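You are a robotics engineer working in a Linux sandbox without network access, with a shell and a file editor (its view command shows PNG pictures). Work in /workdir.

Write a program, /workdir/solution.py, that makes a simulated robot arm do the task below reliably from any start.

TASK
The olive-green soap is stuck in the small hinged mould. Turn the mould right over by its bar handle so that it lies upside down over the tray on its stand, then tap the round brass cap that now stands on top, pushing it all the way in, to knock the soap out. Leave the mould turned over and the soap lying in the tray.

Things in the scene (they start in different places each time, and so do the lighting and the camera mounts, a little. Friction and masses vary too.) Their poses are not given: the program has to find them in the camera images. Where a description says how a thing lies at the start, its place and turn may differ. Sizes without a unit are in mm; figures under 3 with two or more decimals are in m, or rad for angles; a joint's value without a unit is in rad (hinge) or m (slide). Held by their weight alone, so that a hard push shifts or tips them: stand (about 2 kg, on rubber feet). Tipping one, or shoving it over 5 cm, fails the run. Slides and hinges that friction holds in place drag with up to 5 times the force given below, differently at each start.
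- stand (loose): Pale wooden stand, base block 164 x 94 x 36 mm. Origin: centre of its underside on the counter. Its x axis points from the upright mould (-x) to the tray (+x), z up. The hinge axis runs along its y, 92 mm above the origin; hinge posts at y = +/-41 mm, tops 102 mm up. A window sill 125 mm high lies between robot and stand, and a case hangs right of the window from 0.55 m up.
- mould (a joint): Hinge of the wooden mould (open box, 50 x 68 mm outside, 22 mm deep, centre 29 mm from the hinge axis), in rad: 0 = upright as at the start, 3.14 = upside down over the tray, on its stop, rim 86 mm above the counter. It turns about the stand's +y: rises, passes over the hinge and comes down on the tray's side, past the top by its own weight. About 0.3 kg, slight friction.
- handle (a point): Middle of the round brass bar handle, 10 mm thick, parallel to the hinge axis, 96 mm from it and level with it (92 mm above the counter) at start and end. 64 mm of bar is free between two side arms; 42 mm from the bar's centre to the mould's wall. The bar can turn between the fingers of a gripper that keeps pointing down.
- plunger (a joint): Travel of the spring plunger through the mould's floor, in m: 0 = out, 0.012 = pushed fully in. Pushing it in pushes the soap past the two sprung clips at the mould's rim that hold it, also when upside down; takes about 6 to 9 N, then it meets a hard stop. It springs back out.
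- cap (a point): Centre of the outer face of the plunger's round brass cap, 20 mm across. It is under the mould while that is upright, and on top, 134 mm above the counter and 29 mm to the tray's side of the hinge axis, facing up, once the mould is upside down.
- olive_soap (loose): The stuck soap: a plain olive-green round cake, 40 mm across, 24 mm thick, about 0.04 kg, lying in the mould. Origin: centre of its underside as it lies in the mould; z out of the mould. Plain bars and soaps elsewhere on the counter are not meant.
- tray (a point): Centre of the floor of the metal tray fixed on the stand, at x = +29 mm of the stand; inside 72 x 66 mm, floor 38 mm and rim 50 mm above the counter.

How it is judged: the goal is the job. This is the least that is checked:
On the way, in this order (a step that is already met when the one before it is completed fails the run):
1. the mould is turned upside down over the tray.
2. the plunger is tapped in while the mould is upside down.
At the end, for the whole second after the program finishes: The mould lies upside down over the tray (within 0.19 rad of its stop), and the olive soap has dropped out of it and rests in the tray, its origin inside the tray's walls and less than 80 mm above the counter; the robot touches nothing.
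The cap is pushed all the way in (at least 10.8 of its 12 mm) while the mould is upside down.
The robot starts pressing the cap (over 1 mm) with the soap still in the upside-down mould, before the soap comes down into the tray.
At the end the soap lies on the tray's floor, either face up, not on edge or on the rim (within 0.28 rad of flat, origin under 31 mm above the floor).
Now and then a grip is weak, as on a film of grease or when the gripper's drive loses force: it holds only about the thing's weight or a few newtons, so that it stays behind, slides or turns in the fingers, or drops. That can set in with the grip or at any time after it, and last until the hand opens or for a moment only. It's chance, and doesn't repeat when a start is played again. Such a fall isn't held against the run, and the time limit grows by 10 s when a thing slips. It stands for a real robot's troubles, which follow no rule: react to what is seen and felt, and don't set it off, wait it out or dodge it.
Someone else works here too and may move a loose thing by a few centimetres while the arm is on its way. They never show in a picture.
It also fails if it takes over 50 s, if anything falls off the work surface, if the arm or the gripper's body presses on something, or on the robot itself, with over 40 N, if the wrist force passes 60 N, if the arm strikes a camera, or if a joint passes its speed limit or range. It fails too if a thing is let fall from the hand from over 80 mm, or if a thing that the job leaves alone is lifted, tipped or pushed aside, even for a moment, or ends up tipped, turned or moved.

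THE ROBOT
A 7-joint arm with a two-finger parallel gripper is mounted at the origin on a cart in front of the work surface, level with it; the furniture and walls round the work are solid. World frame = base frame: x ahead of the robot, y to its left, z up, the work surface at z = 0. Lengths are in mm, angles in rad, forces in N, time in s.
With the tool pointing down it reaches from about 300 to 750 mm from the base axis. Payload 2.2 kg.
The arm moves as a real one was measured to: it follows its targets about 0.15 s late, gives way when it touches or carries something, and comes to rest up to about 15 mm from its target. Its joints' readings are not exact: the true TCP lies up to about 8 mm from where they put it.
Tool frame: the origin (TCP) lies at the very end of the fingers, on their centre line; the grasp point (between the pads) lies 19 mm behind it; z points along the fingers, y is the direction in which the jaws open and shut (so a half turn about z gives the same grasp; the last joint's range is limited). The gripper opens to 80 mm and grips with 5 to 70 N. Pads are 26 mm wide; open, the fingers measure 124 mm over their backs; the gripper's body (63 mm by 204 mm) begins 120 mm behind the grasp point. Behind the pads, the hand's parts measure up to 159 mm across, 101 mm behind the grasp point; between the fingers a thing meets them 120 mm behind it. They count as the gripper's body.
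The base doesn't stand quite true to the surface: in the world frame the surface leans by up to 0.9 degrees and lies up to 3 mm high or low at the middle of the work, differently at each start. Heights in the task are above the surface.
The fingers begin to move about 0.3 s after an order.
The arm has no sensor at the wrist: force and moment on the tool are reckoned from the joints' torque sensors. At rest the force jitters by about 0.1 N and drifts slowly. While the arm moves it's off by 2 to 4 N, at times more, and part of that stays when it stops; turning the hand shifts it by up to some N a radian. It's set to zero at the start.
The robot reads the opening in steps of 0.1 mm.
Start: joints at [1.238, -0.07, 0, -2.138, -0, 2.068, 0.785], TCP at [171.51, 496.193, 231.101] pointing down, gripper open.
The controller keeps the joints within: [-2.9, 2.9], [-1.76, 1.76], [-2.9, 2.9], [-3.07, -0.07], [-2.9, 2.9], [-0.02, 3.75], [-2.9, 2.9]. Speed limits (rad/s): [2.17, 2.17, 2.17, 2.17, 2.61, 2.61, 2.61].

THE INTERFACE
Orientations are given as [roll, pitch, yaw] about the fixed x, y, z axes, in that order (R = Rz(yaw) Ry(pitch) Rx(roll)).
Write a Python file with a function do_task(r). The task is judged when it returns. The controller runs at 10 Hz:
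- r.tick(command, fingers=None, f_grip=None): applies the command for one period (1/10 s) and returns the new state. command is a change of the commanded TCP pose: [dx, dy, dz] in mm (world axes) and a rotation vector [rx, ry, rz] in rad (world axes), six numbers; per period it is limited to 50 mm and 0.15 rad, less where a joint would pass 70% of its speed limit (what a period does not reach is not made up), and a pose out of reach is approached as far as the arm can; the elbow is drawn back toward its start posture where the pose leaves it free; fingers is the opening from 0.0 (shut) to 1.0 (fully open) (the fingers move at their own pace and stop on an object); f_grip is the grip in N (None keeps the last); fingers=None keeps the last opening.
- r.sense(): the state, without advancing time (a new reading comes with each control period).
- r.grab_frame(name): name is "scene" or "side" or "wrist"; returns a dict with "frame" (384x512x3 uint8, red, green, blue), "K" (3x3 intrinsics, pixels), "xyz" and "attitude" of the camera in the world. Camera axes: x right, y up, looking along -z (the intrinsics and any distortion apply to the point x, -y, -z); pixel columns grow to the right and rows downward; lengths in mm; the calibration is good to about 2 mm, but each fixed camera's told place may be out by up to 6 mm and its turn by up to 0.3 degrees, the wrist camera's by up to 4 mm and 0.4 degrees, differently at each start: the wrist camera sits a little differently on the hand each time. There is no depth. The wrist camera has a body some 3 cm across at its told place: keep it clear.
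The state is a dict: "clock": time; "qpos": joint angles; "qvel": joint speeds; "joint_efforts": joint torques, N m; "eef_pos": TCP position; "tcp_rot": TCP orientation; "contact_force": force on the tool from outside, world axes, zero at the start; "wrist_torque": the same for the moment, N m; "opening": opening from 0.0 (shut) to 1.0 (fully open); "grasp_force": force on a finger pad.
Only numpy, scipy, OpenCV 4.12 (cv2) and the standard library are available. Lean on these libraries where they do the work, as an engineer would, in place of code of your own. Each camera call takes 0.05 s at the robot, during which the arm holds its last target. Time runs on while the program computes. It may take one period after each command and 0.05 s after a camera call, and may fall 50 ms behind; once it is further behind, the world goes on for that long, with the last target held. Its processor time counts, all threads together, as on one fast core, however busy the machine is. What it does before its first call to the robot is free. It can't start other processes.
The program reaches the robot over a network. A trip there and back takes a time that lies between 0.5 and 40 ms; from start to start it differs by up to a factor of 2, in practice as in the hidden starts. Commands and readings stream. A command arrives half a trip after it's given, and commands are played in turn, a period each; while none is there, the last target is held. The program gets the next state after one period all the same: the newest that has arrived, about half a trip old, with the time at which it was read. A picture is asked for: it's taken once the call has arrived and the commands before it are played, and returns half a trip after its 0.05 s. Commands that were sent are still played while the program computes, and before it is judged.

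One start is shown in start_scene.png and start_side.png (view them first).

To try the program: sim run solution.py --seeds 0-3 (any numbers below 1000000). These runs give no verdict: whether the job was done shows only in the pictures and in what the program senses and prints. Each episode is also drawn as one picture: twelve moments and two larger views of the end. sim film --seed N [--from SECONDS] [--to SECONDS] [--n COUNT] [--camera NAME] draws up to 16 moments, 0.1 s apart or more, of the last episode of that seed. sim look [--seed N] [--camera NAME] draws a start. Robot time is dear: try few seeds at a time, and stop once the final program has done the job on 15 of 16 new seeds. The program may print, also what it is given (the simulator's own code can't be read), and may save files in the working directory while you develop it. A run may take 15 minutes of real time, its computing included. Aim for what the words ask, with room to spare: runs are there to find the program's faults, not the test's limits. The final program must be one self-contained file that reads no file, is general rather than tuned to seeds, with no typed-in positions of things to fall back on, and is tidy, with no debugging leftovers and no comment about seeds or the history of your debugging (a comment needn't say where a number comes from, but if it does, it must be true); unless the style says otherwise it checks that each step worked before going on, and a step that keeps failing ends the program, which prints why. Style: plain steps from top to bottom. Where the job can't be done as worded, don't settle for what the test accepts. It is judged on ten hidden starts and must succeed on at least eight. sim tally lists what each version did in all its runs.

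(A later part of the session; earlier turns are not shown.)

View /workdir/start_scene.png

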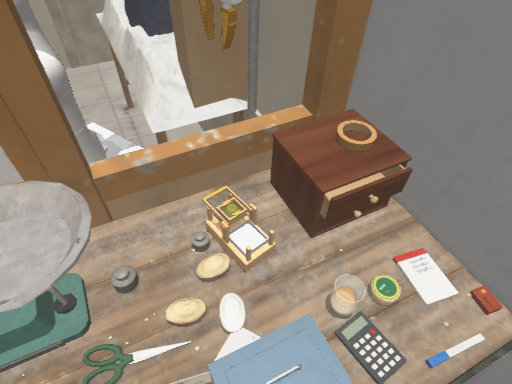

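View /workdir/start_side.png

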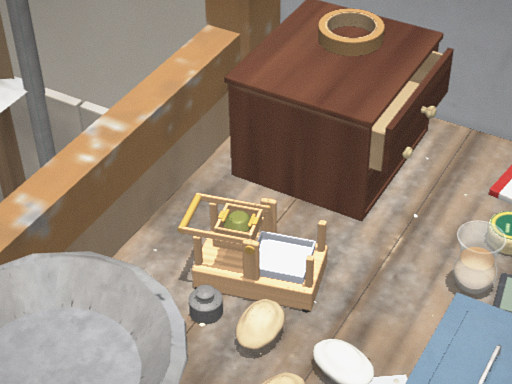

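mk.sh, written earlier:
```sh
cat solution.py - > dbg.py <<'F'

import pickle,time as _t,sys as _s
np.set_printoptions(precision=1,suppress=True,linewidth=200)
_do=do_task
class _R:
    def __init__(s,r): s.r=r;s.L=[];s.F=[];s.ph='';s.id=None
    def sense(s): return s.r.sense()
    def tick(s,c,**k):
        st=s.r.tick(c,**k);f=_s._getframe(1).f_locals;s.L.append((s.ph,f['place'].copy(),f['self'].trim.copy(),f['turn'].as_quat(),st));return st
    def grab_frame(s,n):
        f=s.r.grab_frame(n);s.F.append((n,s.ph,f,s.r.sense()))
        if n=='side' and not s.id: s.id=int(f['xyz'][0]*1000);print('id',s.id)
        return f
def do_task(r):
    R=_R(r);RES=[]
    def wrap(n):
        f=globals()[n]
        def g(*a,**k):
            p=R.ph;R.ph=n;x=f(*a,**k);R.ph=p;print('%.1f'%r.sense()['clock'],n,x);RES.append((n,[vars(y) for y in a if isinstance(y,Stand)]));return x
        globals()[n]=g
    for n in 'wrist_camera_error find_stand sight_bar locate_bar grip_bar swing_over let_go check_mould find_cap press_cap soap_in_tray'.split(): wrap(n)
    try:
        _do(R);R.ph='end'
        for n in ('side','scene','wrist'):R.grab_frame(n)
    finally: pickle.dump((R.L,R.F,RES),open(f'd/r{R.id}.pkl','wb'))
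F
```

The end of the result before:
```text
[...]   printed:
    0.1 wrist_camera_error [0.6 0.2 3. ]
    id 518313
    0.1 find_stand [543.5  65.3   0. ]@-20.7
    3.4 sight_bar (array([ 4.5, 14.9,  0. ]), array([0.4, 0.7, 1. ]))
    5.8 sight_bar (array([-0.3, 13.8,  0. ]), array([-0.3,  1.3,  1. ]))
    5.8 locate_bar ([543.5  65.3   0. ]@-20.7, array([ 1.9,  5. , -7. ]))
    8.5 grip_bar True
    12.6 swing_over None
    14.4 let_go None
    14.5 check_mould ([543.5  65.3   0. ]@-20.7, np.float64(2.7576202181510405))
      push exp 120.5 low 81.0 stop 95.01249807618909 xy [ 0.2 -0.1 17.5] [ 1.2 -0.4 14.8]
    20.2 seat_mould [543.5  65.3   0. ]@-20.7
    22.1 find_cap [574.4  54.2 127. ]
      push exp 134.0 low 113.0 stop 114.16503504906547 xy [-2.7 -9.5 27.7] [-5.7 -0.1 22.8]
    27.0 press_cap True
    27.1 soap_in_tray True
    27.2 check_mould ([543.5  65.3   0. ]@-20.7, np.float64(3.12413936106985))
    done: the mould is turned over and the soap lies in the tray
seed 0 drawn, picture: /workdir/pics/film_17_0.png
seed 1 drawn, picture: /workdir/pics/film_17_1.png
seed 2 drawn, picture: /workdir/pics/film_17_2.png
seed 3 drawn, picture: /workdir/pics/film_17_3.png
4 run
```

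```bash
cd /workdir; python3 v.py 518313 press_cap | cut -c1-130; python3 v.py 533036 press_cap | sed -n 15,38p; python3 v.py 562293 press_cap| sed -n 18,42p;  sim film --seed 3 --from 24.2 --to 26.4 --n 12 --camera wrist; python3 v.py 518313
```

```text
press 22.2 [570.2  48.2 169.4] [-2.8 -0.5  2.3] tr [ 6.6 -2.8  0.6] F [-0.8 -1.6 -1.3] 0.5 clr 30 69 83
press 22.3 [570.3  48.2 169.4] [-2.1  0.2  4.6] tr [ 7.2 -2.6  0.4] F [-0.8 -1.5 -1. ] 0.5 clr 30 68 83
press 22.4 [570.4  48.3 168.6] [-1.   1.3  7.5] tr [ 7.7 -2.5  0.2] F [-0.8 -1.3 -0.7] 0.5 clr 30 68 83
press 22.5 [570.6  48.5 166.5] [0.1 2.4 8.9] tr [ 8.2 -2.4 -0.1] F [-0.6 -1.5  0.2] 0.5 clr 30 65 81
press 22.6 [570.7  48.4 162.9] [0.9 3.  7.7] tr [ 8.5 -2.5 -0.4] F [-0.2 -1.4 -0. ] 0.5 clr 30 61 78
press 22.7 [570.7  47.7 158.8] [1.3 2.6 4.8] tr [ 8.6 -2.7 -0.7] F [ 0.3 -0.8  0. ] 0.5 clr 30 57 75
press 22.8 [570.7  46.7 155.8] [1.3 1.6 1.8] tr [ 8.6 -3.  -0.9] F [ 0.1  0.  -0.7] 0.5 clr 30 54 74
press 22.9 [570.8  46.  154.6] [1.3 0.9 0.6] tr [ 8.4 -3.2 -1. ] F [ 0.5 -0.  -0.4] 0.5 clr 30 53 73
press 23.0 [571.   45.7 154.6] [1.5 0.6 0.6] tr [ 8.2 -3.4 -1.1] F [ 0.7 -0.1 -0.3] 0.5 clr 30 53 73
press 23.1 [571.   45.6 154.6] [1.6 0.6 3.1] tr [ 7.9 -3.5 -1.2] F [ 0.6  0.  -0.4] 0.5 clr 30 53 73
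press 23.2 [570.9  45.6 154.1] [1.4 0.5 5.1] tr [ 7.6 -3.6 -1.3] F [ 1.   0.3 -0.1] 0.5 clr 30 52 73
press 23.3 [570.2  45.5 152.3] [0.7 0.4 5.8] tr [ 7.3 -3.7 -1.3] F [ 1.5 -0.6 -0.1] 0.5 clr 30 50 72
press 23.4 [569.5  45.2 149.7] [0.1 0.2 5.7] tr [ 7.2 -3.8 -1.5] F [ 1.  -0.7 -0.8] 0.5 clr 30 48 71
press 23.5 [569.2  45.  146.9] [-0.3 -0.   5.4] tr [ 7.2 -3.8 -1.6] F [ 0.9 -0.5 -1. ] 0.5 clr 30 45 69
press 23.6 [569.1  44.9 144.2] [-0.4 -0.2  5.2] tr [ 7.3 -3.8 -1.7] F [ 1.  -0.5 -1. ] 0.5 clr 30 42 67
press 23.7 [569.1  44.9 141.6] [-0.4 -0.2  5.1] tr [ 7.3 -3.8 -1.7] F [ 0.4 -0.1 -0.5] 0.5 clr 30 40 65
press 23.8 [569.2  44.8 139.4] [-0.2 -0.3  5.4] tr [ 7.4 -3.7 -1.8] F [-0.3  0.   0.8] 0.5 clr 30 37 64
press 23.9 [569.3  44.7 137.8] [-0.2 -0.3  6.3] tr [ 7.4 -3.7 -1.8] F [-0.5  0.3  1.9] 0.5 clr 30 36 63
press 24.0 [569.3  44.7 136.4] [-0.2 -0.3  7.4] tr [ 7.5 -3.6 -2.1] F [-0.2 -0.   2.4] 0.5 clr 30 34 62
press 24.1 [569.3  44.8 134.6] [-0.2 -0.3  8.1] tr [ 7.5 -3.5 -2.5] F [-0.5  0.2  2.3] 0.5 clr 30 32 60
press 24.2 [569.3  44.9 131.9] [-0.2 -0.2  7.9] tr [ 7.5 -3.5 -2.5] F [-0.8  0.1  1.6] 0.5 clr 31 30 58
press 24.3 [569.4  44.8 128.3] [-0.1 -0.2  6.8] tr [ 7.5 -3.5 -2.5] F [-0.9  0.7  1.7] 0.5 clr 31 26 56
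press 24.4 [569.5  44.4 126.9] [ 0.1 -0.7  7.9] tr [ 7.5 -3.5 -2.5] F [-1.8  2.3  6.3] 0.5 clr 31 24 55
press 24.5 [569.6  44.4 126.9] [ 0.1 -0.6 10.4] tr [ 7.5 -3.5 -2.5] F [-1.7  2.   6.5] 0.5 clr 31 24 55
press 24.6 [569.5  44.4 126.6] [ 0.1 -0.6 12.6] tr [ 7.5 -3.5 -2.5] F [-1.8  2.1  7.8] 0.5 clr 31 24 55
press 24.7 [569.5  44.3 126.1] [ 0.1 -0.7 14.6] tr [ 7.5 -3.5 -2.5] F [-2.2  2.6 10. ] 0.5 clr 31 23 54
press 24.8 [569.5  44.3 125.8] [ 0.1 -0.8 16.8] tr [ 7.5 -3.5 -2.5] F [-2.5  3.2 11.6] 0.5 clr 31 23 54
press 24.9 [569.6  44.  125.1] [ 0.1 -1.1 18.6] tr [ 7.5 -3.5 -2.5] F [-2.2  2.8 12.7] 0.5 clr 31 22 53
press 25.0 [568.8  40.2 122.4] [-0.6 -4.9 18.4] tr [ 7.5 -3.5 -2.5] F [-1.1 -1.5  6.2] 0.5 clr 31 18 53
press 25.1 [566.7  36.2 116. ] [-2.8 -8.9 14.5] tr [ 7.5 -3.5 -2.5] F [-2.4 -2.3  8.7] 0.5 clr 31 10 50
press 25.2 [566.8  35.7 115. ] [-2.7 -9.4 16. ] tr [ 7.5 -3.5 -2.5] F [-4.9 -1.2 13.5] 0.5 clr 31 8 50
press 25.3 [566.8  35.7 115. ] [-2.7 -9.4 18.5] tr [ 7.5 -3.5 -2.5] F [-4.6 -1.4 13.3] 0.5 clr 31 8 50
press 25.4 [566.7  35.6 114.9] [-2.8 -9.4 20.9] tr [ 7.5 -3.5 -2.5] F [-4.  -1.2 14. ] 0.5 clr 31 8 50
press 25.5 [566.6  35.6 114.8] [-2.9 -9.5 23.3] tr [ 7.5 -3.5 -2.5] F [-3.9 -0.6 15.6] 0.5 clr 31 8 50
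press 25.6 [566.6  35.5 114.6] [-2.9 -9.6 25.6] tr [ 7.5 -3.5 -2.5] F [-4.  -0.1 17.7] 0.5 clr 31 8 50
press 25.7 [566.6  35.5 114.4] [-2.9 -9.5 27.9] tr [ 7.5 -3.5 -2.5] F [-4.7  0.  20.1] 0.5 clr 31 7 49
press 25.8 [566.6  35.5 114.2] [-2.8 -9.5 27.7] tr [ 7.5 -3.5 -2.5] F [-5.1  0.  22.1] 0.5 clr 31 7 49
press 25.9 [566.7  35.6 114.2] [-2.7 -9.5 27.7] tr [ 7.5 -3.5 -2.5] F [-5.7 -0.2 22.9] 0.5 clr 31 7 49
press 26.0 [566.7  35.6 114.2] [-2.7 -9.5 27.7] tr [ 7.5 -3.5 -2.5] F [-5.7 -0.1 22.8] 0.5 clr 31 6 49
press 26.1 [566.7  35.6 114.2] [-2.7 -9.5 24.5] tr [ 7.5 -3.5 -2.5] F [-5.7 -0.1 22.8] 0.5 clr 31 6 49
press 26.2 [566.7  35.6 114.2] [-2.7 -9.5 18.3] tr [ 7.5 -3.5 -2.5] F [-5.8 -0.  22.7] 0.5 clr 31 6 49
press 26.3 [566.9  35.6 114.3] [-2.6 -9.4  9.1] tr [ 7.5 -3.5 -2.5] F [-6.7 -0.4 21. ] 0.5 clr 31 7 49
press 26.4 [567.2  35.8 115.1] [-2.3 -9.3 -2.7] tr [ 7.5 -3.5 -2.5] F [-7.3 -2.3 13.2] 0.5 clr 31 8 49
press 26.5 [567.6  35.7 116.1] [ -1.9  -9.4 -14.1] tr [ 7.5 -3.5 -2.5] F [-7.2 -3.2  3.6] 0.5 clr 31 9 50
press 26.6 [568.7  35.5 118.5] [ -0.8  -9.6 -24.2] tr [ 7.5 -3.5 -2.5] F [-4.8 -4.2 -1.9] 0.5 clr 31 12 52
press 26.7 [572.   36.1 125.8] [  2.5  -9.  -29.4] tr [ 7.5 -3.5 -2.5] F [-3.3 -5.2 -3.5] 0.5 clr 30 20 57
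press 26.8 [578.8  39.1 138.4] [  9.3  -5.9 -26.2] tr [ 7.5 -3.5 -2.5] F [-0.6 -1.2 -3.5] 0.5 clr 30 35 62
press 26.9 [583.4  41.7 152. ] [ 13.9  -3.3 -18.9] tr [ 7.5 -3.5 -2.5] F [ 0.8 -0.9 -2.5] 0.5 clr 29 51 68
press 27.0 [583.6  42.2 161.9] [ 14.2  -2.9 -12.1] tr [ 7.5 -3.5 -2.5] F [ 0.4 -0.5 -2.5] 0.5 clr 29 61 74
press 23.6 [561.5  62.2 150.7] [0.4 0.3 5.3] tr [ 6.  -0.5 -1.8] F [ 1.4 -2.4 -4. ] 0.5 clr 33 52 52
press 23.7 [561.2  62.3 147.9] [0.1 0.4 5.1] tr [ 5.9 -0.5 -1.9] F [ 1.1 -2.8 -3.4] 0.5 clr 33 50 50
press 23.8 [561.   62.4 145.4] [-0.1  0.5  5.1] tr [ 5.9 -0.6 -1.9] F [ 1.3 -2.5 -3.6] 0.5 clr 33 47 48
press 23.9 [560.9  62.6 143.3] [-0.2  0.7  5.5] tr [ 5.9 -0.7 -1.9] F [ 1.4 -2.6 -3.2] 0.5 clr 33 45 47
press 24.0 [560.9  62.6 141.7] [-0.2  0.7  6.4] tr [ 5.9 -0.8 -2. ] F [ 1.5 -2.5 -2.6] 0.5 clr 33 43 46
press 24.1 [560.9  62.6 140.3] [-0.2  0.7  7.4] tr [ 5.9 -0.8 -2. ] F [ 1.7 -2.6 -2.3] 0.5 clr 33 42 45
press 24.2 [560.9  62.6 138.4] [-0.2  0.7  8. ] tr [ 5.9 -0.8 -2. ] F [ 2.2 -2.8 -1.4] 0.5 clr 33 40 43
press 24.3 [560.8  62.7 135.8] [-0.2  0.8  8. ] tr [ 5.9 -0.8 -2. ] F [ 2.  -3.4 -1.9] 0.5 clr 33 37 42
press 24.4 [560.8  62.8 132.7] [-0.2  0.9  7.3] tr [ 5.9 -0.8 -2. ] F [ 2.  -3.6 -1.4] 0.5 clr 34 34 40
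press 24.5 [561.   62.4 131.1] [-0.   0.5  8.2] tr [ 5.9 -0.8 -2. ] F [ 0.7 -1.5  2.3] 0.5 clr 34 32 39
press 24.6 [561.1  62.4 131. ] [ 0.   0.5 10.7] tr [ 5.9 -0.8 -2. ] F [ 0.5 -1.2  2.7] 0.5 clr 34 32 39
press 24.7 [561.   62.4 130.7] [-0.   0.5 12.9] tr [ 5.9 -0.8 -2. ] F [-0.1 -1.1  4.3] 0.5 clr 34 32 39
press 24.8 [561.   62.3 130.3] [-0.   0.4 15. ] tr [ 5.9 -0.8 -2. ] F [-0.2 -0.4  6.3] 0.5 clr 34 31 38
press 24.9 [561.   62.3 130.1] [-0.   0.4 17.2] tr [ 5.9 -0.8 -2. ] F [-0.5 -0.2  8.2] 0.5 clr 34 31 38
press 25.0 [561.1  62.3 129.8] [-0.   0.4 19.4] tr [ 5.9 -0.8 -2. ] F [-0.5 -0.2 10.1] 0.5 clr 34 30 38
press 25.1 [561.1  62.3 129.5] [ 0.   0.4 21.7] tr [ 5.9 -0.8 -2. ] F [-0.9  0.1 12. ] 0.5 clr 34 30 38
press 25.2 [561.1  62.3 129.3] [ 0.   0.4 23.9] tr [ 5.9 -0.8 -2. ] F [-1.3  0.4 13.8] 0.5 clr 34 29 37
press 25.3 [561.1  62.3 129. ] [ 0.   0.4 26.2] tr [ 5.9 -0.8 -2. ] F [-1.6  0.9 15.8] 0.5 clr 35 29 37
press 25.4 [561.1  62.3 128.8] [ 0.   0.4 26. ] tr [ 5.9 -0.8 -2. ] F [-1.6  1.1 17.8] 0.5 clr 35 28 37
press 25.5 [561.2  62.3 128.7] [ 0.1  0.4 25.9] tr [ 5.9 -0.8 -2. ] F [-2.1  1.  18.6] 0.5 clr 35 28 37
press 25.6 [561.2  62.3 128.7] [ 0.1  0.4 25.9] tr [ 5.9 -0.8 -2. ] F [-2.1  1.  18.7] 0.5 clr 35 28 36
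press 25.7 [561.2  62.3 128.7] [ 0.1  0.4 22.7] tr [ 5.9 -0.8 -2. ] F [-2.1  1.  18.7] 0.5 clr 35 28 36
press 25.8 [561.2  62.3 128.8] [ 0.1  0.4 16.2] tr [ 5.9 -0.8 -2. ] F [-2.2  1.  18.6] 0.5 clr 35 28 36
press 25.9 [561.4  62.4 128.9] [0.3 0.5 6.7] tr [ 5.9 -0.8 -2. ] F [-3.1  0.5 17.2] 0.5 clr 35 28 36
press 23.6 [547.4  73.6 154.2] [ 0.1 -0.8  5.6] tr [ 6.7  0.5 -1.2] F [1.1 4.3 3.2] 0.5 clr 32 56 69
press 23.7 [547.2  73.6 151.8] [-0.1 -0.8  5.7] tr [ 6.7  0.6 -1.3] F [1.8 4.2 2.8] 0.5 clr 32 53 66
press 23.8 [547.4  73.8 149. ] [ 0.  -0.7  5.4] tr [ 6.7  0.8 -1.4] F [1.7 3.9 2.9] 0.5 clr 32 50 63
press 23.9 [547.6  74.  146.5] [ 0.2 -0.5  5.4] tr [ 6.7  0.9 -1.5] F [1.9 3.7 2.8] 0.5 clr 33 48 60
press 24.0 [547.8  74.2 144.1] [ 0.5 -0.3  5.4] tr [ 6.7  1.  -1.6] F [1.7 4.3 2.6] 0.5 clr 33 45 58
press 24.1 [548.   74.3 141.8] [ 0.7 -0.1  5.7] tr [ 6.6  1.  -1.7] F [1.2 3.4 2.7] 0.5 clr 33 43 55
press 24.2 [548.   74.4 140. ] [ 0.7 -0.1  6.3] tr [ 6.4  1.1 -1.8] F [1.2 3.7 4.3] 0.5 clr 33 41 53
press 24.3 [548.   74.4 138.5] [ 0.6 -0.1  7.4] tr [ 6.3  1.1 -2. ] F [1.1 3.7 4.9] 0.5 clr 33 39 52
press 24.4 [548.   74.4 137. ] [ 0.6 -0.   8.4] tr [ 6.2  1.1 -2.5] F [0.7 3.9 5. ] 0.5 clr 33 38 50
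press 24.5 [548.   74.5 134.9] [0.6 0.  8.8] tr [ 6.2  1.1 -2.5] F [0.9 3.8 5. ] 0.5 clr 33 35 48
press 24.6 [548.   74.6 131.9] [0.7 0.2 8.3] tr [ 6.2  1.1 -2.5] F [1.3 3.4 4.1] 0.5 clr 33 32 44
press 24.7 [547.9  74.6 128.7] [0.6 0.2 7.6] tr [ 6.2  1.1 -2.5] F [1.7 3.8 7.1] 0.5 clr 34 29 41
press 24.8 [547.8  74.6 128.2] [0.5 0.1 9.6] tr [ 6.2  1.1 -2.5] F [1.7 3.9 9.9] 0.5 clr 34 28 40
press 24.9 [547.8  74.6 128.2] [ 0.5  0.1 12.1] tr [ 6.2  1.1 -2.5] F [1.4 3.5 9.8] 0.5 clr 34 28 40
press 25.0 [547.8  74.6 127.8] [ 0.4  0.1 14.2] tr [ 6.2  1.1 -2.5] F [ 1.6  3.7 11.5] 0.5 clr 34 28 40
press 25.1 [547.7  74.5 127.4] [ 0.4  0.1 16.3] tr [ 6.2  1.1 -2.5] F [ 1.9  3.9 13.8] 0.5 clr 34 27 40
press 25.2 [547.7  74.5 127.1] [ 0.4  0.  18.5] tr [ 6.2  1.1 -2.5] F [ 1.7  4.2 15.8] 0.5 clr 34 27 39
press 25.3 [547.7  74.4 126.8] [ 0.4 -0.1 20.7] tr [ 6.2  1.1 -2.5] F [ 1.6  4.9 18. ] 0.5 clr 34 27 39
press 25.4 [547.7  74.3 126.6] [ 0.4 -0.1 22.9] tr [ 6.2  1.1 -2.5] F [ 1.2  5.1 19.8] 0.5 clr 34 26 39
press 25.5 [547.8  74.3 126.3] [ 0.4 -0.1 25.2] tr [ 6.2  1.1 -2.5] F [ 1.2  5.4 21.7] 0.5 clr 34 26 38
press 25.6 [547.8  74.3 126. ] [ 0.5 -0.1 24.9] tr [ 6.2  1.1 -2.5] F [ 0.8  5.6 23.8] 0.5 clr 34 25 38
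press 25.7 [547.9  74.4 126. ] [ 0.6 -0.1 24.9] tr [ 6.2  1.1 -2.5] F [ 0.5  5.6 24.2] 0.5 clr 34 25 38
press 25.8 [547.9  74.3 126. ] [ 0.6 -0.1 24.9] tr [ 6.2  1.1 -2.5] F [ 0.4  5.7 24. ] 0.5 clr 34 25 38
press 25.9 [547.9  74.3 126. ] [ 0.6 -0.1 21.8] tr [ 6.2  1.1 -2.5] F [ 0.3  5.8 24. ] 0.5 clr 34 25 38
press 26.0 [548.   74.3 126.1] [ 0.6 -0.2 15.6] tr [ 6.2  1.1 -2.5] F [ 0.4  5.8 23.6] 0.5 clr 35 25 38
picture: /workdir/pics/part_2_3.png
```

View /workdir/pics/part_2_3.png

View /workdir/m.png

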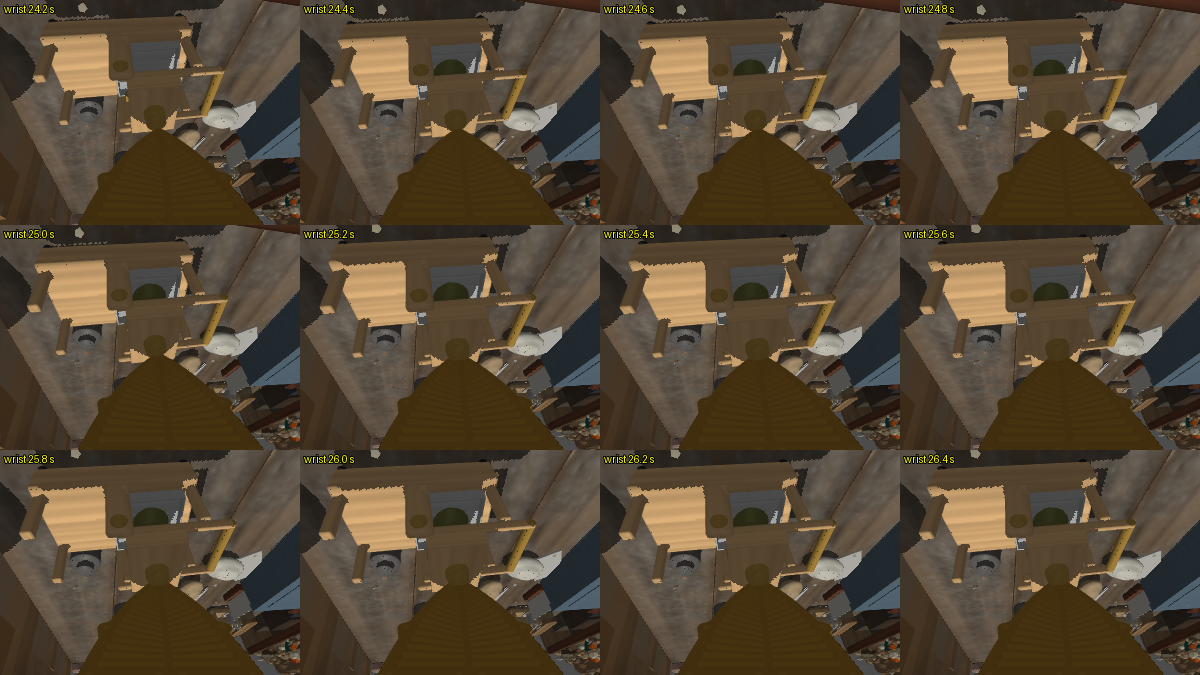

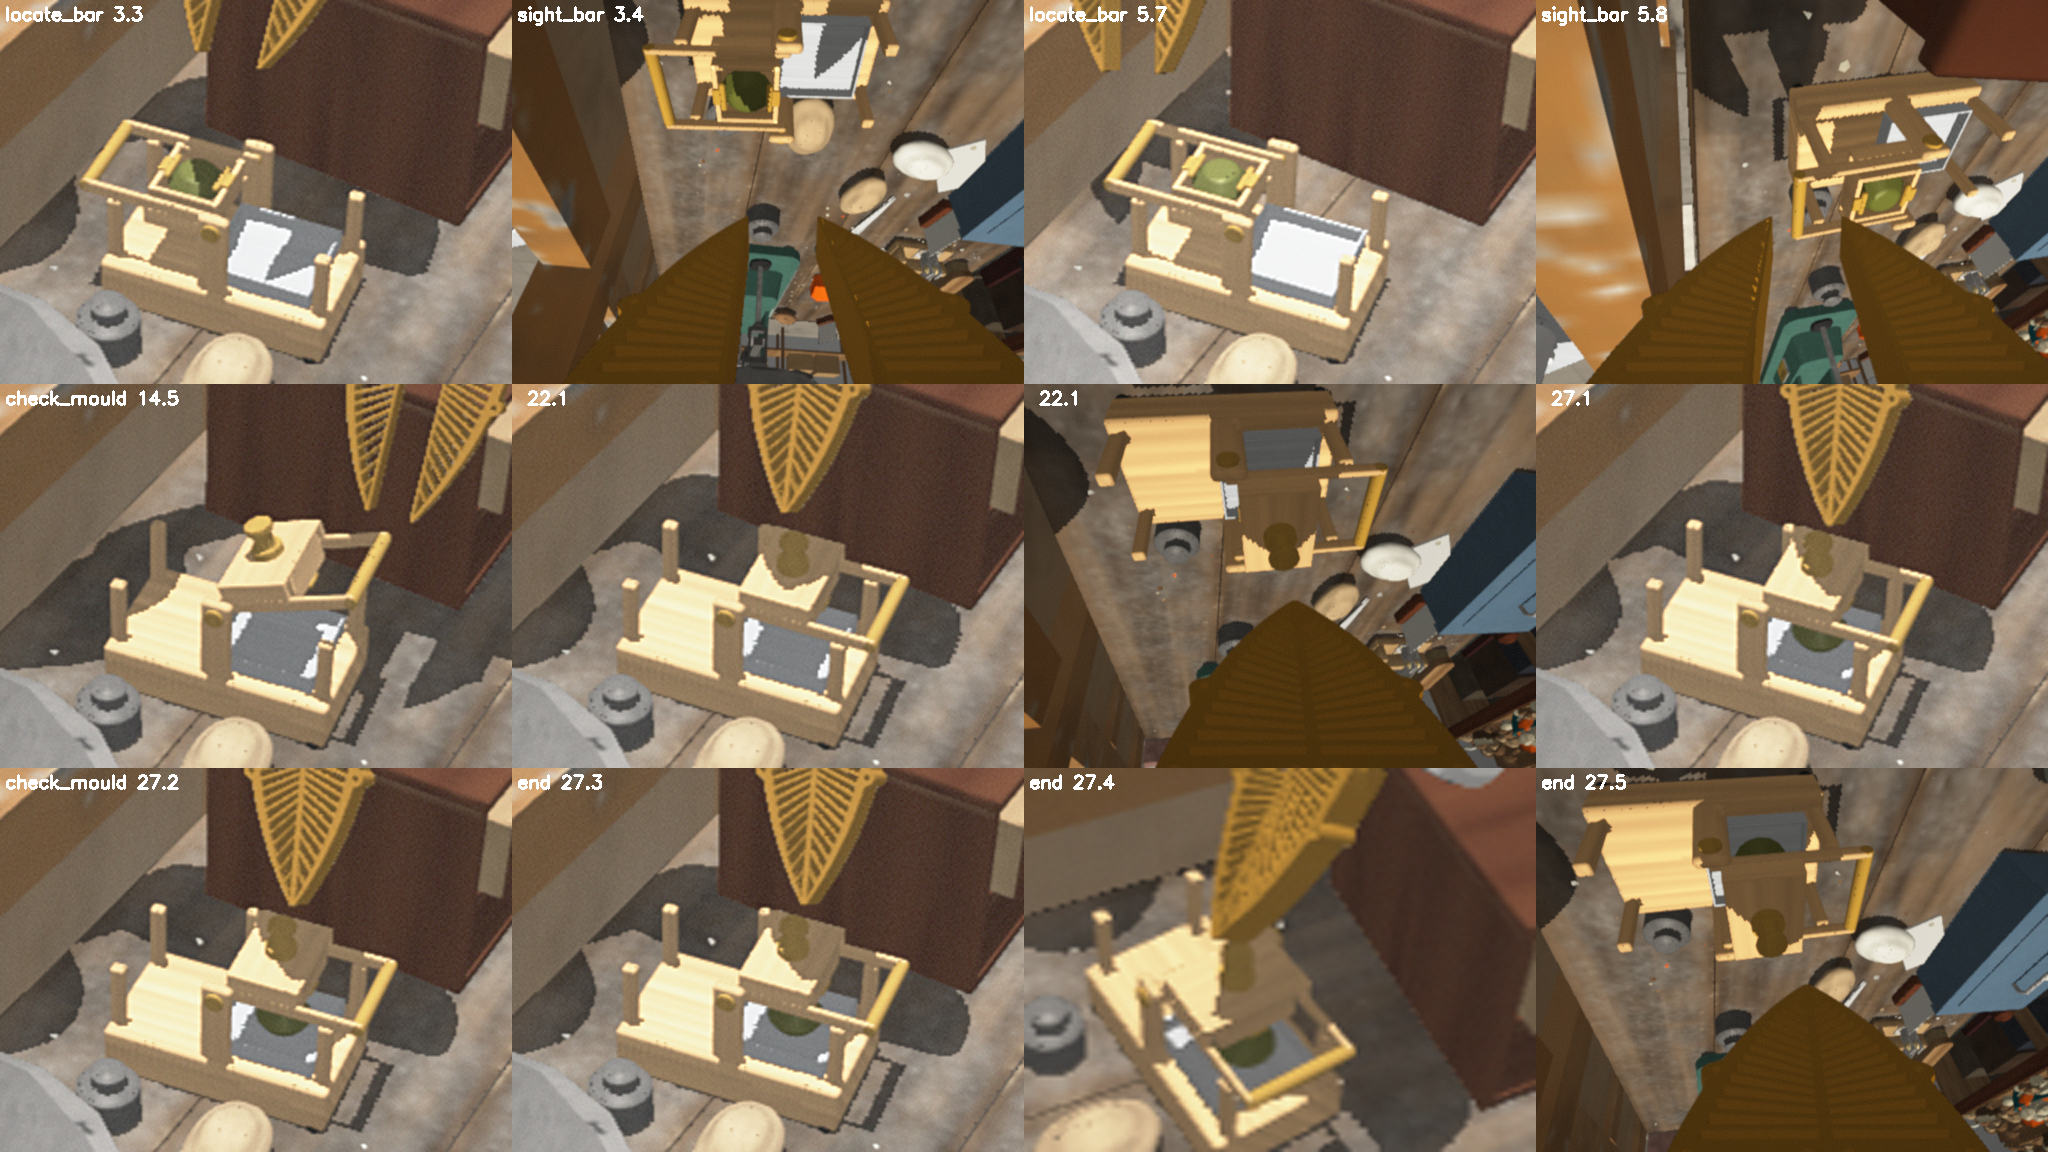

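```bash
cd /workdir; python3 - <<'E'
from ed import *
e=Ed()
e.r('BAR_LENGTH = 76\n','BAR_LENGTH = 76.0\nBAR_FREE_LENGTH = 64.0\n')
e.r('    contrast: float\n','');e.r('Bar(contrast, middle','Bar(middle')
e.r('BAR_LENGTH - 24 < self.length < BAR_LENGTH + 6','BAR_FREE_LENGTH - 9 < self.length < BAR_FREE_LENGTH + 12')
e.r('''    right, left = np.percentile''','''    if np.std(points @ [-dy, dx]) > 3.9:    # too broad for the bar
        return None
    right, left = np.percentile''')
e.span('def see_stand','def see_angle','''def see_stand(view, guess, angle, search=50):
    """The stand within `search` of `guess`, if its whole bar is seen at the mould's `angle`."""
    steps = range(-search, search + 1, 25)
    for offset in sorted(product(steps, steps, [0]), key=np.linalg.norm):
        bar = find_bar(view, guess.shifted(offset), angle, 14)
        bar = bar and find_bar(view, stand_with(handle(angle), bar.middle, bar.yaw), angle, 12)
        if bar and bar.whole and abs(bar.yaw - guess.yaw) < 0.3:
            return stand_with(handle(angle), bar.middle, bar.yaw)
    return None


''')
e.r('import dataclass\n','import dataclass\nfrom itertools import product\n')
e.r('soap, yaw), 0)','soap, yaw), 0, search=0)')
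e.r('''    moved = np.linalg.norm(now.world(handle(angle)) - seen.world(handle(angle))) > 8
''','''    points = [handle(angle), HINGE]
    moved = np.linalg.norm(now.world(points) - seen.world(points), axis=1).max() > 9
''')
e.span('def turn_mould','def knock_out','''def turn_mould(arm, seen):
    """Turn the mould over by its bar, taking hold again wherever a slip has left it. Returns
    what locate_bar does, and the angle reached."""
    seen, shift = locate_bar(arm, seen)
    angle = 0
    for _ in range(TRIES):
        stand, unloaded = seen.shifted(shift), arm.force
        poses = [pose(stand, *way) for way in zip(*plan_swing(stand, angle))]
        gripped = grip_bar(arm, *poses[0])
        if gripped:
            swing_over(arm, stand, poses[1:], unloaded)
            let_go(arm)
            seen, angle = check_mould(arm, seen)
        else:
            print("missed the bar")
            let_go(arm)
        if angle > NEARLY_OVER:
            return seen, shift, angle
        if gripped or angle > 0:
            seen = hover_over_bar(arm, seen, shift, angle)
        else:
            seen, shift = locate_bar(arm, seen)
    raise Failure("the mould could not be turned over")


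def seat_mould(arm, seen, shift, angle):
    """Friction holds the mould short of its stop: push it home by the handle's left arm.
    Returns the stand in the side view, and the shift with its height corrected by the touch."""
    arm.set_fingers(0, SHUT_GRIP)
    for _ in range(TRIES):
        stand = seen.shifted(shift)
        lean = plan_leans(stand, [SIDE_ARM + [0, 7, 15]], last_back=BACK_BY_MOULD)[0]
        home, turn = pose(stand, SIDE_ARM, lean, np.zeros(3))
        raised = SIDE_ARM[0] * np.tan(np.pi - angle)
        arm.go_to(stand, stand.local(home + (raised + 22) * UP + turn.apply(GRASP_POINT)), lean)
        arm.settle()
        seen, moved = look_again(arm, seen, angle)
        if moved:
            continue
        stopped = arm.push_down(home[2] + raised, force=12, lowest=home[2] - 10)
        arm.withdraw(home + 65 * UP)
        arm.hold(2)
        seen, angle = check_mould(arm, seen)
        if stopped is not None and (stopped < home[2] + 5 or angle > np.pi - 0.1):
            # A wrong height also puts the slanting fingertips off to one side, which adds to
            # the difference that is felt.
            return seen, shift + 0.7 * (stopped - home[2]) * UP
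        if angle < NEARLY_OVER:
            break
    raise Failure("the mould does not come down on its stop")


def press_cap(arm, stand, lean, force):
    """Push the cap down to its hard stop with the shut fingertips; True if it went all the way."""
    # Aim a little left of the middle: the fingertips can only slide off on the right.
    touch, turn = pose(stand, CAP + [0, 3, 0], lean, TIP_CORNER)
    pushed_in = touch[2] - PLUNGER_TRAVEL
    arm.move([(touch + 20 * UP, turn)], 60)
    arm.settle()
    stopped = arm.push_down(touch[2], force, lowest=pushed_in - 8)
    arm.withdraw(touch + 40 * UP)
    return stopped is not None and abs(stopped - pushed_in) < 7


''')
e.r('force = 18','force = 15');e.r('force = 28','force = 24')
e.r('''        seen, shift = locate_bar(arm, seen)
        seen, angle = turn_mould(arm, seen, shift)
        seen = seat''','''        seen, shift, angle = turn_mould(arm, seen)
        seen, shift = seat''')
e.r('[0.0, 0.0, 225.0]','[0.0, 10.0, 225.0]')
e.save()
E
cat > t4.py <<'E'
from u import *
import solution as S,time,sys
rng=np.random.default_rng(0)
class A:
    def __init__(s,o):s.o=o
    def look(s,n):return S.View(s.o)
for fn in sorted(glob.glob('d/r*.pkl')):
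    L,F,RES=pickle.load(open(fn,'rb'));st=S.find_stand(A(F[1][2]));o=[]
    for n,ph,f,s in F:
        if n!='side' or ph=='end':continue
        v=S.View(f);a=S.see_angle(v,st)
        if a is None:o.append(ph[:4]+' NONE');continue
        b=S.find_bar(v,st,a,12);bad=none=0
        for k in range(12):
            g=S.Stand(st.origin+[*rng.uniform(-40,40,2),0],st.yaw+rng.uniform(-.15,.15));x=S.see_stand(v,g,a)
            none+=x is None;bad+=x is not None and np.linalg.norm(x.origin-st.origin)>9
        o.append('%s %d L%d e%.0f n%d b%d'%(ph[:4],round(np.degrees(a)),b.length if b else 0,np.linalg.norm(x.origin-st.origin) if x else -1,none,bad))
    print(fn,' | '.join(o))
E
python3 t4.py
```

```text
d/r518313.pkl find 0 L61 e3 n0 b0 | loca 0 L60 e1 n0 b0 | loca 0 L61 e1 n0 b0 | chec 158 L67 e7 n0 b0 |  179 L62 e2 n0 b0 |  179 L62 e1 n0 b0 | chec 179 L62 e1 n0 b0
d/r533036.pkl find 0 L63 e0 n0 b0 | loca 0 L61 e1 n0 b0 | loca 0 L63 e0 n0 b0 | chec 159 L69 e6 n0 b0 |  180 L64 e4 n0 b0 |  180 L64 e4 n0 b0 | chec 180 L63 e4 n0 b0
d/r552953.pkl find 0 L62 e0 n0 b0 | loca 0 L63 e2 n0 b0 | loca 0 L63 e1 n0 b0 | chec 158 L77 e-1 n10 b0 |  180 L65 e2 n0 b0 |  180 L65 e3 n0 b0 | chec 180 L64 e2 n0 b0
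d/r562293.pkl find 0 L60 e1 n0 b0 | loca 1 L62 e2 n0 b0 | loca 0 L61 e2 n0 b0 | chec NONE | chec 180 L62 e3 n0 b0 |  180 L62 e3 n0 b0 |  180 L61 e2 n0 b0 | chec 180 L62 e2 n0 b0
```

```bash
cd /workdir; cat > t5.py <<'E'
from u import *
import solution as S
class A:
    def __init__(s,o):s.o=o
    def look(s,n):return S.View(s.o)
T=[]
for fn in sorted(glob.glob('d/r*.pkl')):
    L,F,RES=pickle.load(open(fn,'rb'));st=S.find_stand(A(F[1][2]))
    f=[f for n,ph,f,s in F if ph=='check_mould'][0];v=S.View(f);g=lambda im:v.from_above(im,st,S.handle(np.radians(159)),60)
    cm=lambda x:cv2.applyColorMap(np.uint8(np.clip(x,0,1)*255),cv2.COLORMAP_JET)
    T.append(cv2.resize(np.vstack([g(f['frame'][...,::-1].copy()),cm(g(v.yellow)/.7)]),None,fx=3,fy=3,interpolation=0))
cv2.imwrite('m.png',np.hstack(T))
E
python3 t5.py
```

View /workdir/m.png

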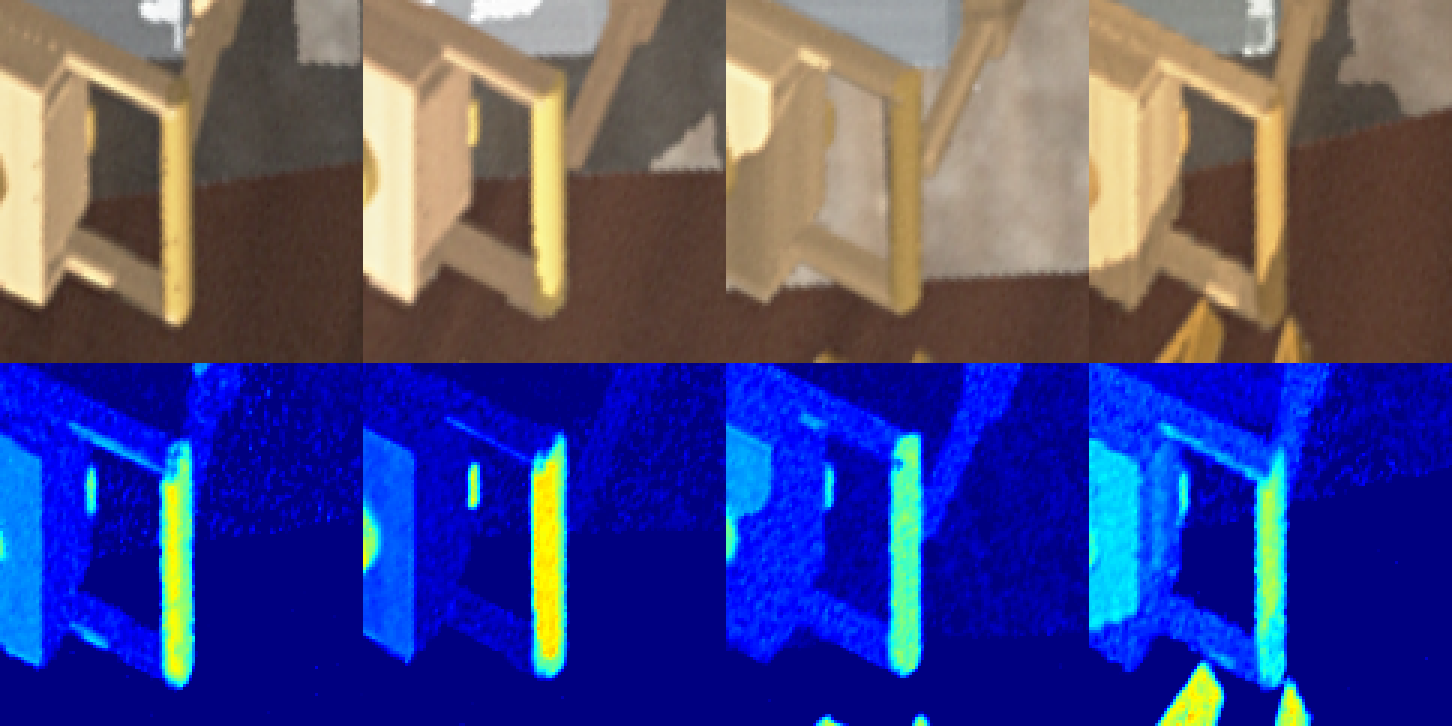

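```bash
cd /workdir; python3 - <<'E'
from ed import *
e=Ed()
e.r('BAR_FREE_LENGTH + 12','BAR_LENGTH + 9')
e.r('miss.min() < 8','miss.min() < 11')
e.r('70 * unit(0.3','80 * unit(0.3')
e.r('''        seen, moved = look_again(arm, seen, angle)
        if moved:
            continue
        stopped''','''        stopped''')
e.r('''        seen, angle = check_mould(arm, seen)
        if stopped is not None and (stopped < home[2] + 5 or angle > np.pi - 0.1):''','''        if stopped is None:
            print("missed the handle's arm")
            seen, _ = look_again(arm, seen, angle)
            continue
        seen, angle = check_mould(arm, seen)
        if stopped < home[2] + 5 or angle > np.pi - 0.1:''')
e.r('home + 65 * UP','home + (85 if stopped is None else 60) * UP')
e.save()
E
python3 t4.py; sh mk.sh; sim run dbg.py --seeds 4-9 | grep -v -e swing_over -e let_go -e drawn
```

```text
d/r518313.pkl find 0 L61 e3 n0 b0 | loca 0 L60 e1 n0 b0 | loca 0 L61 e1 n0 b0 | chec 158 L67 e7 n0 b0 |  179 L62 e2 n0 b0 |  179 L62 e1 n0 b0 | chec 179 L62 e1 n0 b0
d/r533036.pkl find 0 L63 e0 n0 b0 | loca 0 L61 e1 n0 b0 | loca 0 L63 e0 n0 b0 | chec 159 L69 e6 n0 b0 |  180 L64 e4 n0 b0 |  180 L64 e4 n0 b0 | chec 180 L63 e4 n0 b0
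d/r552953.pkl find 0 L62 e0 n0 b0 | loca 0 L63 e2 n0 b0 | loca 0 L63 e1 n0 b0 | chec 158 L77 e2 n0 b0 |  180 L65 e2 n0 b0 |  180 L65 e3 n0 b0 | chec 180 L64 e2 n0 b0
d/r562293.pkl find 0 L60 e1 n0 b0 | loca 1 L62 e2 n0 b0 | loca 0 L61 e2 n0 b0 | chec NONE | chec 180 L62 e3 n0 b0 |  180 L62 e3 n0 b0 |  180 L61 e2 n0 b0 | chec 180 L62 e2 n0 b0
seed 4: ran (48.1 s, 0.05 s of it while the program computed)
  peaks (forces smoothed over 0.04 s; joint_speed as a share of its limit): {'wrist_N': 28.09, 'joint_speed': 0.6}
  printed:
    0.1 wrist_camera_error [-3.   2.6  8.5]
    id 547881
    0.1 find_stand [537.  125.8   0. ]@-28.0
    3.2 sight_bar (array([18.6,  0.7,  0. ]), array([0.3, 0.6, 1. ]))
    5.3 sight_bar (array([15.7,  1.7,  0. ]), array([-0.1,  0.9,  1. ]))
    5.3 locate_bar ([537.  125.8   0. ]@-28.0, array([16.7, -4.6, -7.1]))
    8.4 grip_bar True
    14.4 check_mould ([537.  125.8   0. ]@-28.0, np.float64(2.7576202181510405))
      push exp 120.4 low 78.9 stop 98.4354004978027 xy [ 2.9  1.  16. ] [-1.7  0.1 15.8]
    20.2 check_mould ([537.  125.8   0. ]@-28.0, np.float64(3.141592653589793))
    20.2 seat_mould ([537.  125.8   0. ]@-28.0, array([16.7, -4.6, -0.4]))
    22.4 find_cap [575.9 101.6 133.6]
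      push exp 140.9 low 120.9 stop 129.7077210887959 xy [-0.2 -1.2 23.8] [ 1.8  5.  21.4]
    27.3 press_cap True
    27.3 soap_in_tray False
    the soap is not in the tray
    28.4 find_cap [575.7 101.7 133.6]
      push exp 140.9 low 120.9 stop 128.7826842808631 xy [ 0.2  0.4 30.4] [ 1.9  5.2 27.3]
    33.6 press_cap True
    33.7 soap_in_tray False
    the soap is not in the tray
    34.7 find_cap [575.8 101.7 133.6]
      push exp 140.9 low 120.9 stop 128.551339586264 xy [ 0.3  0.  32.6] [ 3.5  4.9 29.6]
    40.0 press_cap True
    40.1 soap_in_tray False
    the soap is not in the tray
    41.1 find_cap [575.7 101.7 133.6]
      push exp 140.9 low 120.9 stop 128.55294640395869 xy [ 0.4 -0.  32.6] [ 3.7  4.7 30.3]
    46.4 press_cap True
    46.5 soap_in_tray False
    the soap is not in the tray
    stopped: the soap could not be knocked out
seed 5: ran (27.36 s, 0.11 s of it while the program computed)
  peaks (forces smoothed over 0.04 s; joint_speed as a share of its limit): {'wrist_N': 17.55, 'joint_speed': 0.27}
  printed:
    0.1 wrist_camera_error [-2.  -0.9 -0.2]
    id 561592
    0.1 find_stand [587.5  73.7   0. ]@-24.5
    3.5 sight_bar (array([15.7,  2.9,  0. ]), array([0.2, 0.7, 1. ]))
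    5.3 sight_bar (array([12.8, -0.3,  0. ]), array([-0.1,  0.9,  1. ]))
    5.3 locate_bar ([587.5  73.7   0. ]@-24.5, array([13.3, -9.1, -9.9]))
    8.8 grip_bar True
    15.0 check_mould ([587.5  73.7   0. ]@-24.5, np.float64(3.141592653589793))
      push exp 86.1 low 76.1 stop 96.24359997167977 xy [-3.1 -0.2 18.1] [ 0.4  2.  14.8]
    19.5 check_mould ([587.5  73.7   0. ]@-24.5, np.float64(3.141592653589793))
    19.5 seat_mould ([587.5  73.7   0. ]@-24.5, array([13.3, -9.1, -2.8]))
    20.9 find_cap [623.8  49.8 131.2]
      push exp 138.9 low 118.9 stop 126.4274948063788 xy [ 0.2 -1.1 22.6] [ 1.8  2.8 15.6]
    25.6 press_cap True
    25.6 soap_in_tray True
    25.7 check_mould ([587.5  73.7   0. ]@-24.5, np.float64(3.141592653589793))
    done: the mould is turned over and the soap lies in the tray
seed 6: ran (28.5 s)
  peaks (forces smoothed over 0.04 s; joint_speed as a share of its limit): {'wrist_N': 17.88, 'joint_speed': 0.37}
  printed:
    0.1 wrist_camera_error [ 0.7 -1.   4.1]
    id 545909
    0.1 find_stand [598.1 104.5   0. ]@-23.8
    3.4 sight_bar (array([ 7.5, -9.1,  0. ]), array([0.3, 0.6, 1. ]))
    5.2 sight_bar (array([  6.9, -12.2,   0. ]), array([-0.1,  0.9,  1. ]))
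    5.2 locate_bar ([598.1 104.5   0. ]@-23.8, array([  7. , -13.7,  -1.7]))
    8.1 grip_bar True
    14.2 check_mould ([598.1 104.5   0. ]@-23.8, np.float64(2.775073510670984))
      push exp 124.3 low 84.3 stop 96.37225292279238 xy [ 2.5  0.2 17.6] [-2.  -0.9 14.7]
    20.2 check_mould ([598.1 104.5   0. ]@-23.8, np.float64(3.141592653589793))
    20.2 seat_mould ([598.1 104.5   0. ]@-23.8, array([  7. , -13.7,  -0.2]))
    22.0 find_cap [626.8  77.5 133.8]
      push exp 140.9 low 120.9 stop 128.7060139716389 xy [ 0.4 -0.5 22.8] [-0.8 -0.6 17.4]
    26.8 press_cap True
    26.9 soap_in_tray True
    27.0 check_mould ([598.1 104.5   0. ]@-23.8, np.float64(3.141592653589793))
    done: the mould is turned over and the soap lies in the tray
seed 7: ran (28.27 s, 0.06 s of it while the program computed)
  peaks (forces smoothed over 0.04 s; joint_speed as a share of its limit): {'wrist_N': 18.38, 'joint_speed': 0.43}
  printed:
    0.1 wrist_camera_error [1.4 1.1 2.3]
    id 528095
    0.1 find_stand [511.4 145.8   0. ]@-24.8
    3.1 sight_bar (array([15.3,  1.9,  0. ]), array([0.2, 0.5, 1. ]))
    5.3 sight_bar (array([14.3, -2.3,  0. ]), array([-0.1,  1. ,  1. ]))
    5.3 locate_bar ([511.4 145.8   0. ]@-24.8, array([14.5, -6.1, -3.9]))
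    8.3 grip_bar True
    14.3 check_mould ([511.4 145.8   0. ]@-24.8, np.float64(2.7401669256310974))
      push exp 125.2 low 82.1 stop 97.35240072319331 xy [ 2.6  1.6 15.1] [-2.3 -1.2 14.9]
    20.2 check_mould ([511.4 145.8   0. ]@-24.8, np.float64(3.141592653589793))
    20.2 seat_mould ([511.4 145.8   0. ]@-24.8, array([14.5, -6.1, -0.2]))
    21.6 find_cap [548.4 122.5 133.8]
      push exp 139.6 low 119.6 stop 126.87309034191269 xy [-0.5 -0.2 22.3] [-2.1  1.2 19.4]
    26.6 press_cap True
    26.7 soap_in_tray True
    26.7 check_mould ([511.4 145.8   0. ]@-24.8, np.float64(3.141592653589793))
    done: the mould is turned over and the soap lies in the tray
seed 8: ran (27.99 s, 0.06 s of it while the program computed)
  peaks (forces smoothed over 0.04 s; joint_speed as a share of its limit): {'wrist_N': 18.65, 'joint_speed': 0.25}
  printed:
    0.1 wrist_camera_error [2.  1.3 2.4]
    id 566270
    0.1 find_stand [493.8 107.2   0. ]@-18.3
    3.1 sight_bar (array([ 5.1, 14.3, -0. ]), array([0.2, 0.3, 1. ]))
    5.3 sight_bar (array([ 4.3, 10.2, -0. ]), array([-0. ,  0.8,  1. ]))
    5.3 locate_bar ([493.8 107.2   0. ]@-18.3, array([ 4.4,  7.9, -3. ]))
    8.6 grip_bar True
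    14.8 check_mould ([493.8 107.2   0. ]@-18.3, np.float64(3.141592653589793))
      push exp 93.0 low 83.0 stop 94.64875038808556 xy [-1.4  0.1 17.2] [-2.   1.8 17.8]
    19.7 check_mould ([493.8 107.2   0. ]@-18.3, np.float64(3.141592653589793))
    19.7 seat_mould ([493.8 107.2   0. ]@-18.3, array([ 4.4,  7.9, -1.9]))
    21.5 find_cap [528.5 101.4 132.1]
      push exp 138.8 low 118.8 stop 125.7733121053777 xy [ 0.3 -0.9 22. ] [-0.2  4.6 23.1]
    26.3 press_cap True
    26.4 soap_in_tray True
    26.5 check_mould ([493.8 107.2   0. ]@-18.3, np.float64(3.141592653589793))
    done: the mould is turned over and the soap lies in the tray
seed 9: ran (48.25 s, 0.05 s of it while the program computed)
  peaks (forces smoothed over 0.04 s; joint_speed as a share of its limit): {'wrist_N': 27.88, 'joint_speed': 0.46}
  printed:
    0.1 wrist_camera_error [0. 0. 0.]
    id 561093
    0.2 find_stand [554.4 119.7   0. ]@-18.0
    3.3 sight_bar (array([17.6,  0.9,  0. ]), array([0.3, 0.6, 1. ]))
    5.4 sight_bar (array([16.3, -3.2,  0. ]), array([-0.2,  1. ,  1. ]))
    5.4 locate_bar ([554.4 119.7   0. ]@-18.0, array([16.8, -6.1, -2.9]))
    8.1 grip_bar True
    14.1 check_mould ([554.4 119.7   0. ]@-18.0, np.float64(3.141592653589793))
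      push exp 93.1 low 83.1 stop 93.87768926110672 xy [-0.2  0.2 16.3] [-4.8 -1.5 15.9]
    19.1 check_mould ([554.4 119.7   0. ]@-18.0, np.float64(3.141592653589793))
    19.1 seat_mould ([554.4 119.7   0. ]@-18.0, array([16.8, -6.1, -2.4]))
    21.0 find_cap [596.8 100.1 131.6]
      push exp 137.5 low 117.5 stop 124.93755054597666 xy [ 1.1 -0.1 22.4] [-3.6  1.4 18.4]
    26.0 press_cap True
    26.0 soap_in_tray False
    the soap is not in the tray
    27.4 find_cap [596.8 100.1 131.6]
      push exp 137.5 low 117.5 stop 124.10662106239171 xy [ 0.2  1.2 29.1] [-5.7  2.6 26.7]
    32.8 press_cap True
    32.9 soap_in_tray False
    the soap is not in the tray
    34.3 find_cap [596.9 100.  131.6]
      push exp 137.5 low 117.5 stop 124.11985362915438 xy [ 0.2  1.2 29.1] [-3.6  2.8 26.2]
    39.7 press_cap True
    39.7 soap_in_tray False
    the soap is not in the tray
    41.1 find_cap [597.  100.  131.6]
      push exp 137.5 low 117.5 stop 123.90513634657042 xy [ 0.2  1.1 31.4] [-3.9  1.9 27.7]
    46.6 press_cap True
    46.7 soap_in_tray False
    the soap is not in the tray
    stopped: the soap could not be knocked out
6 run
```

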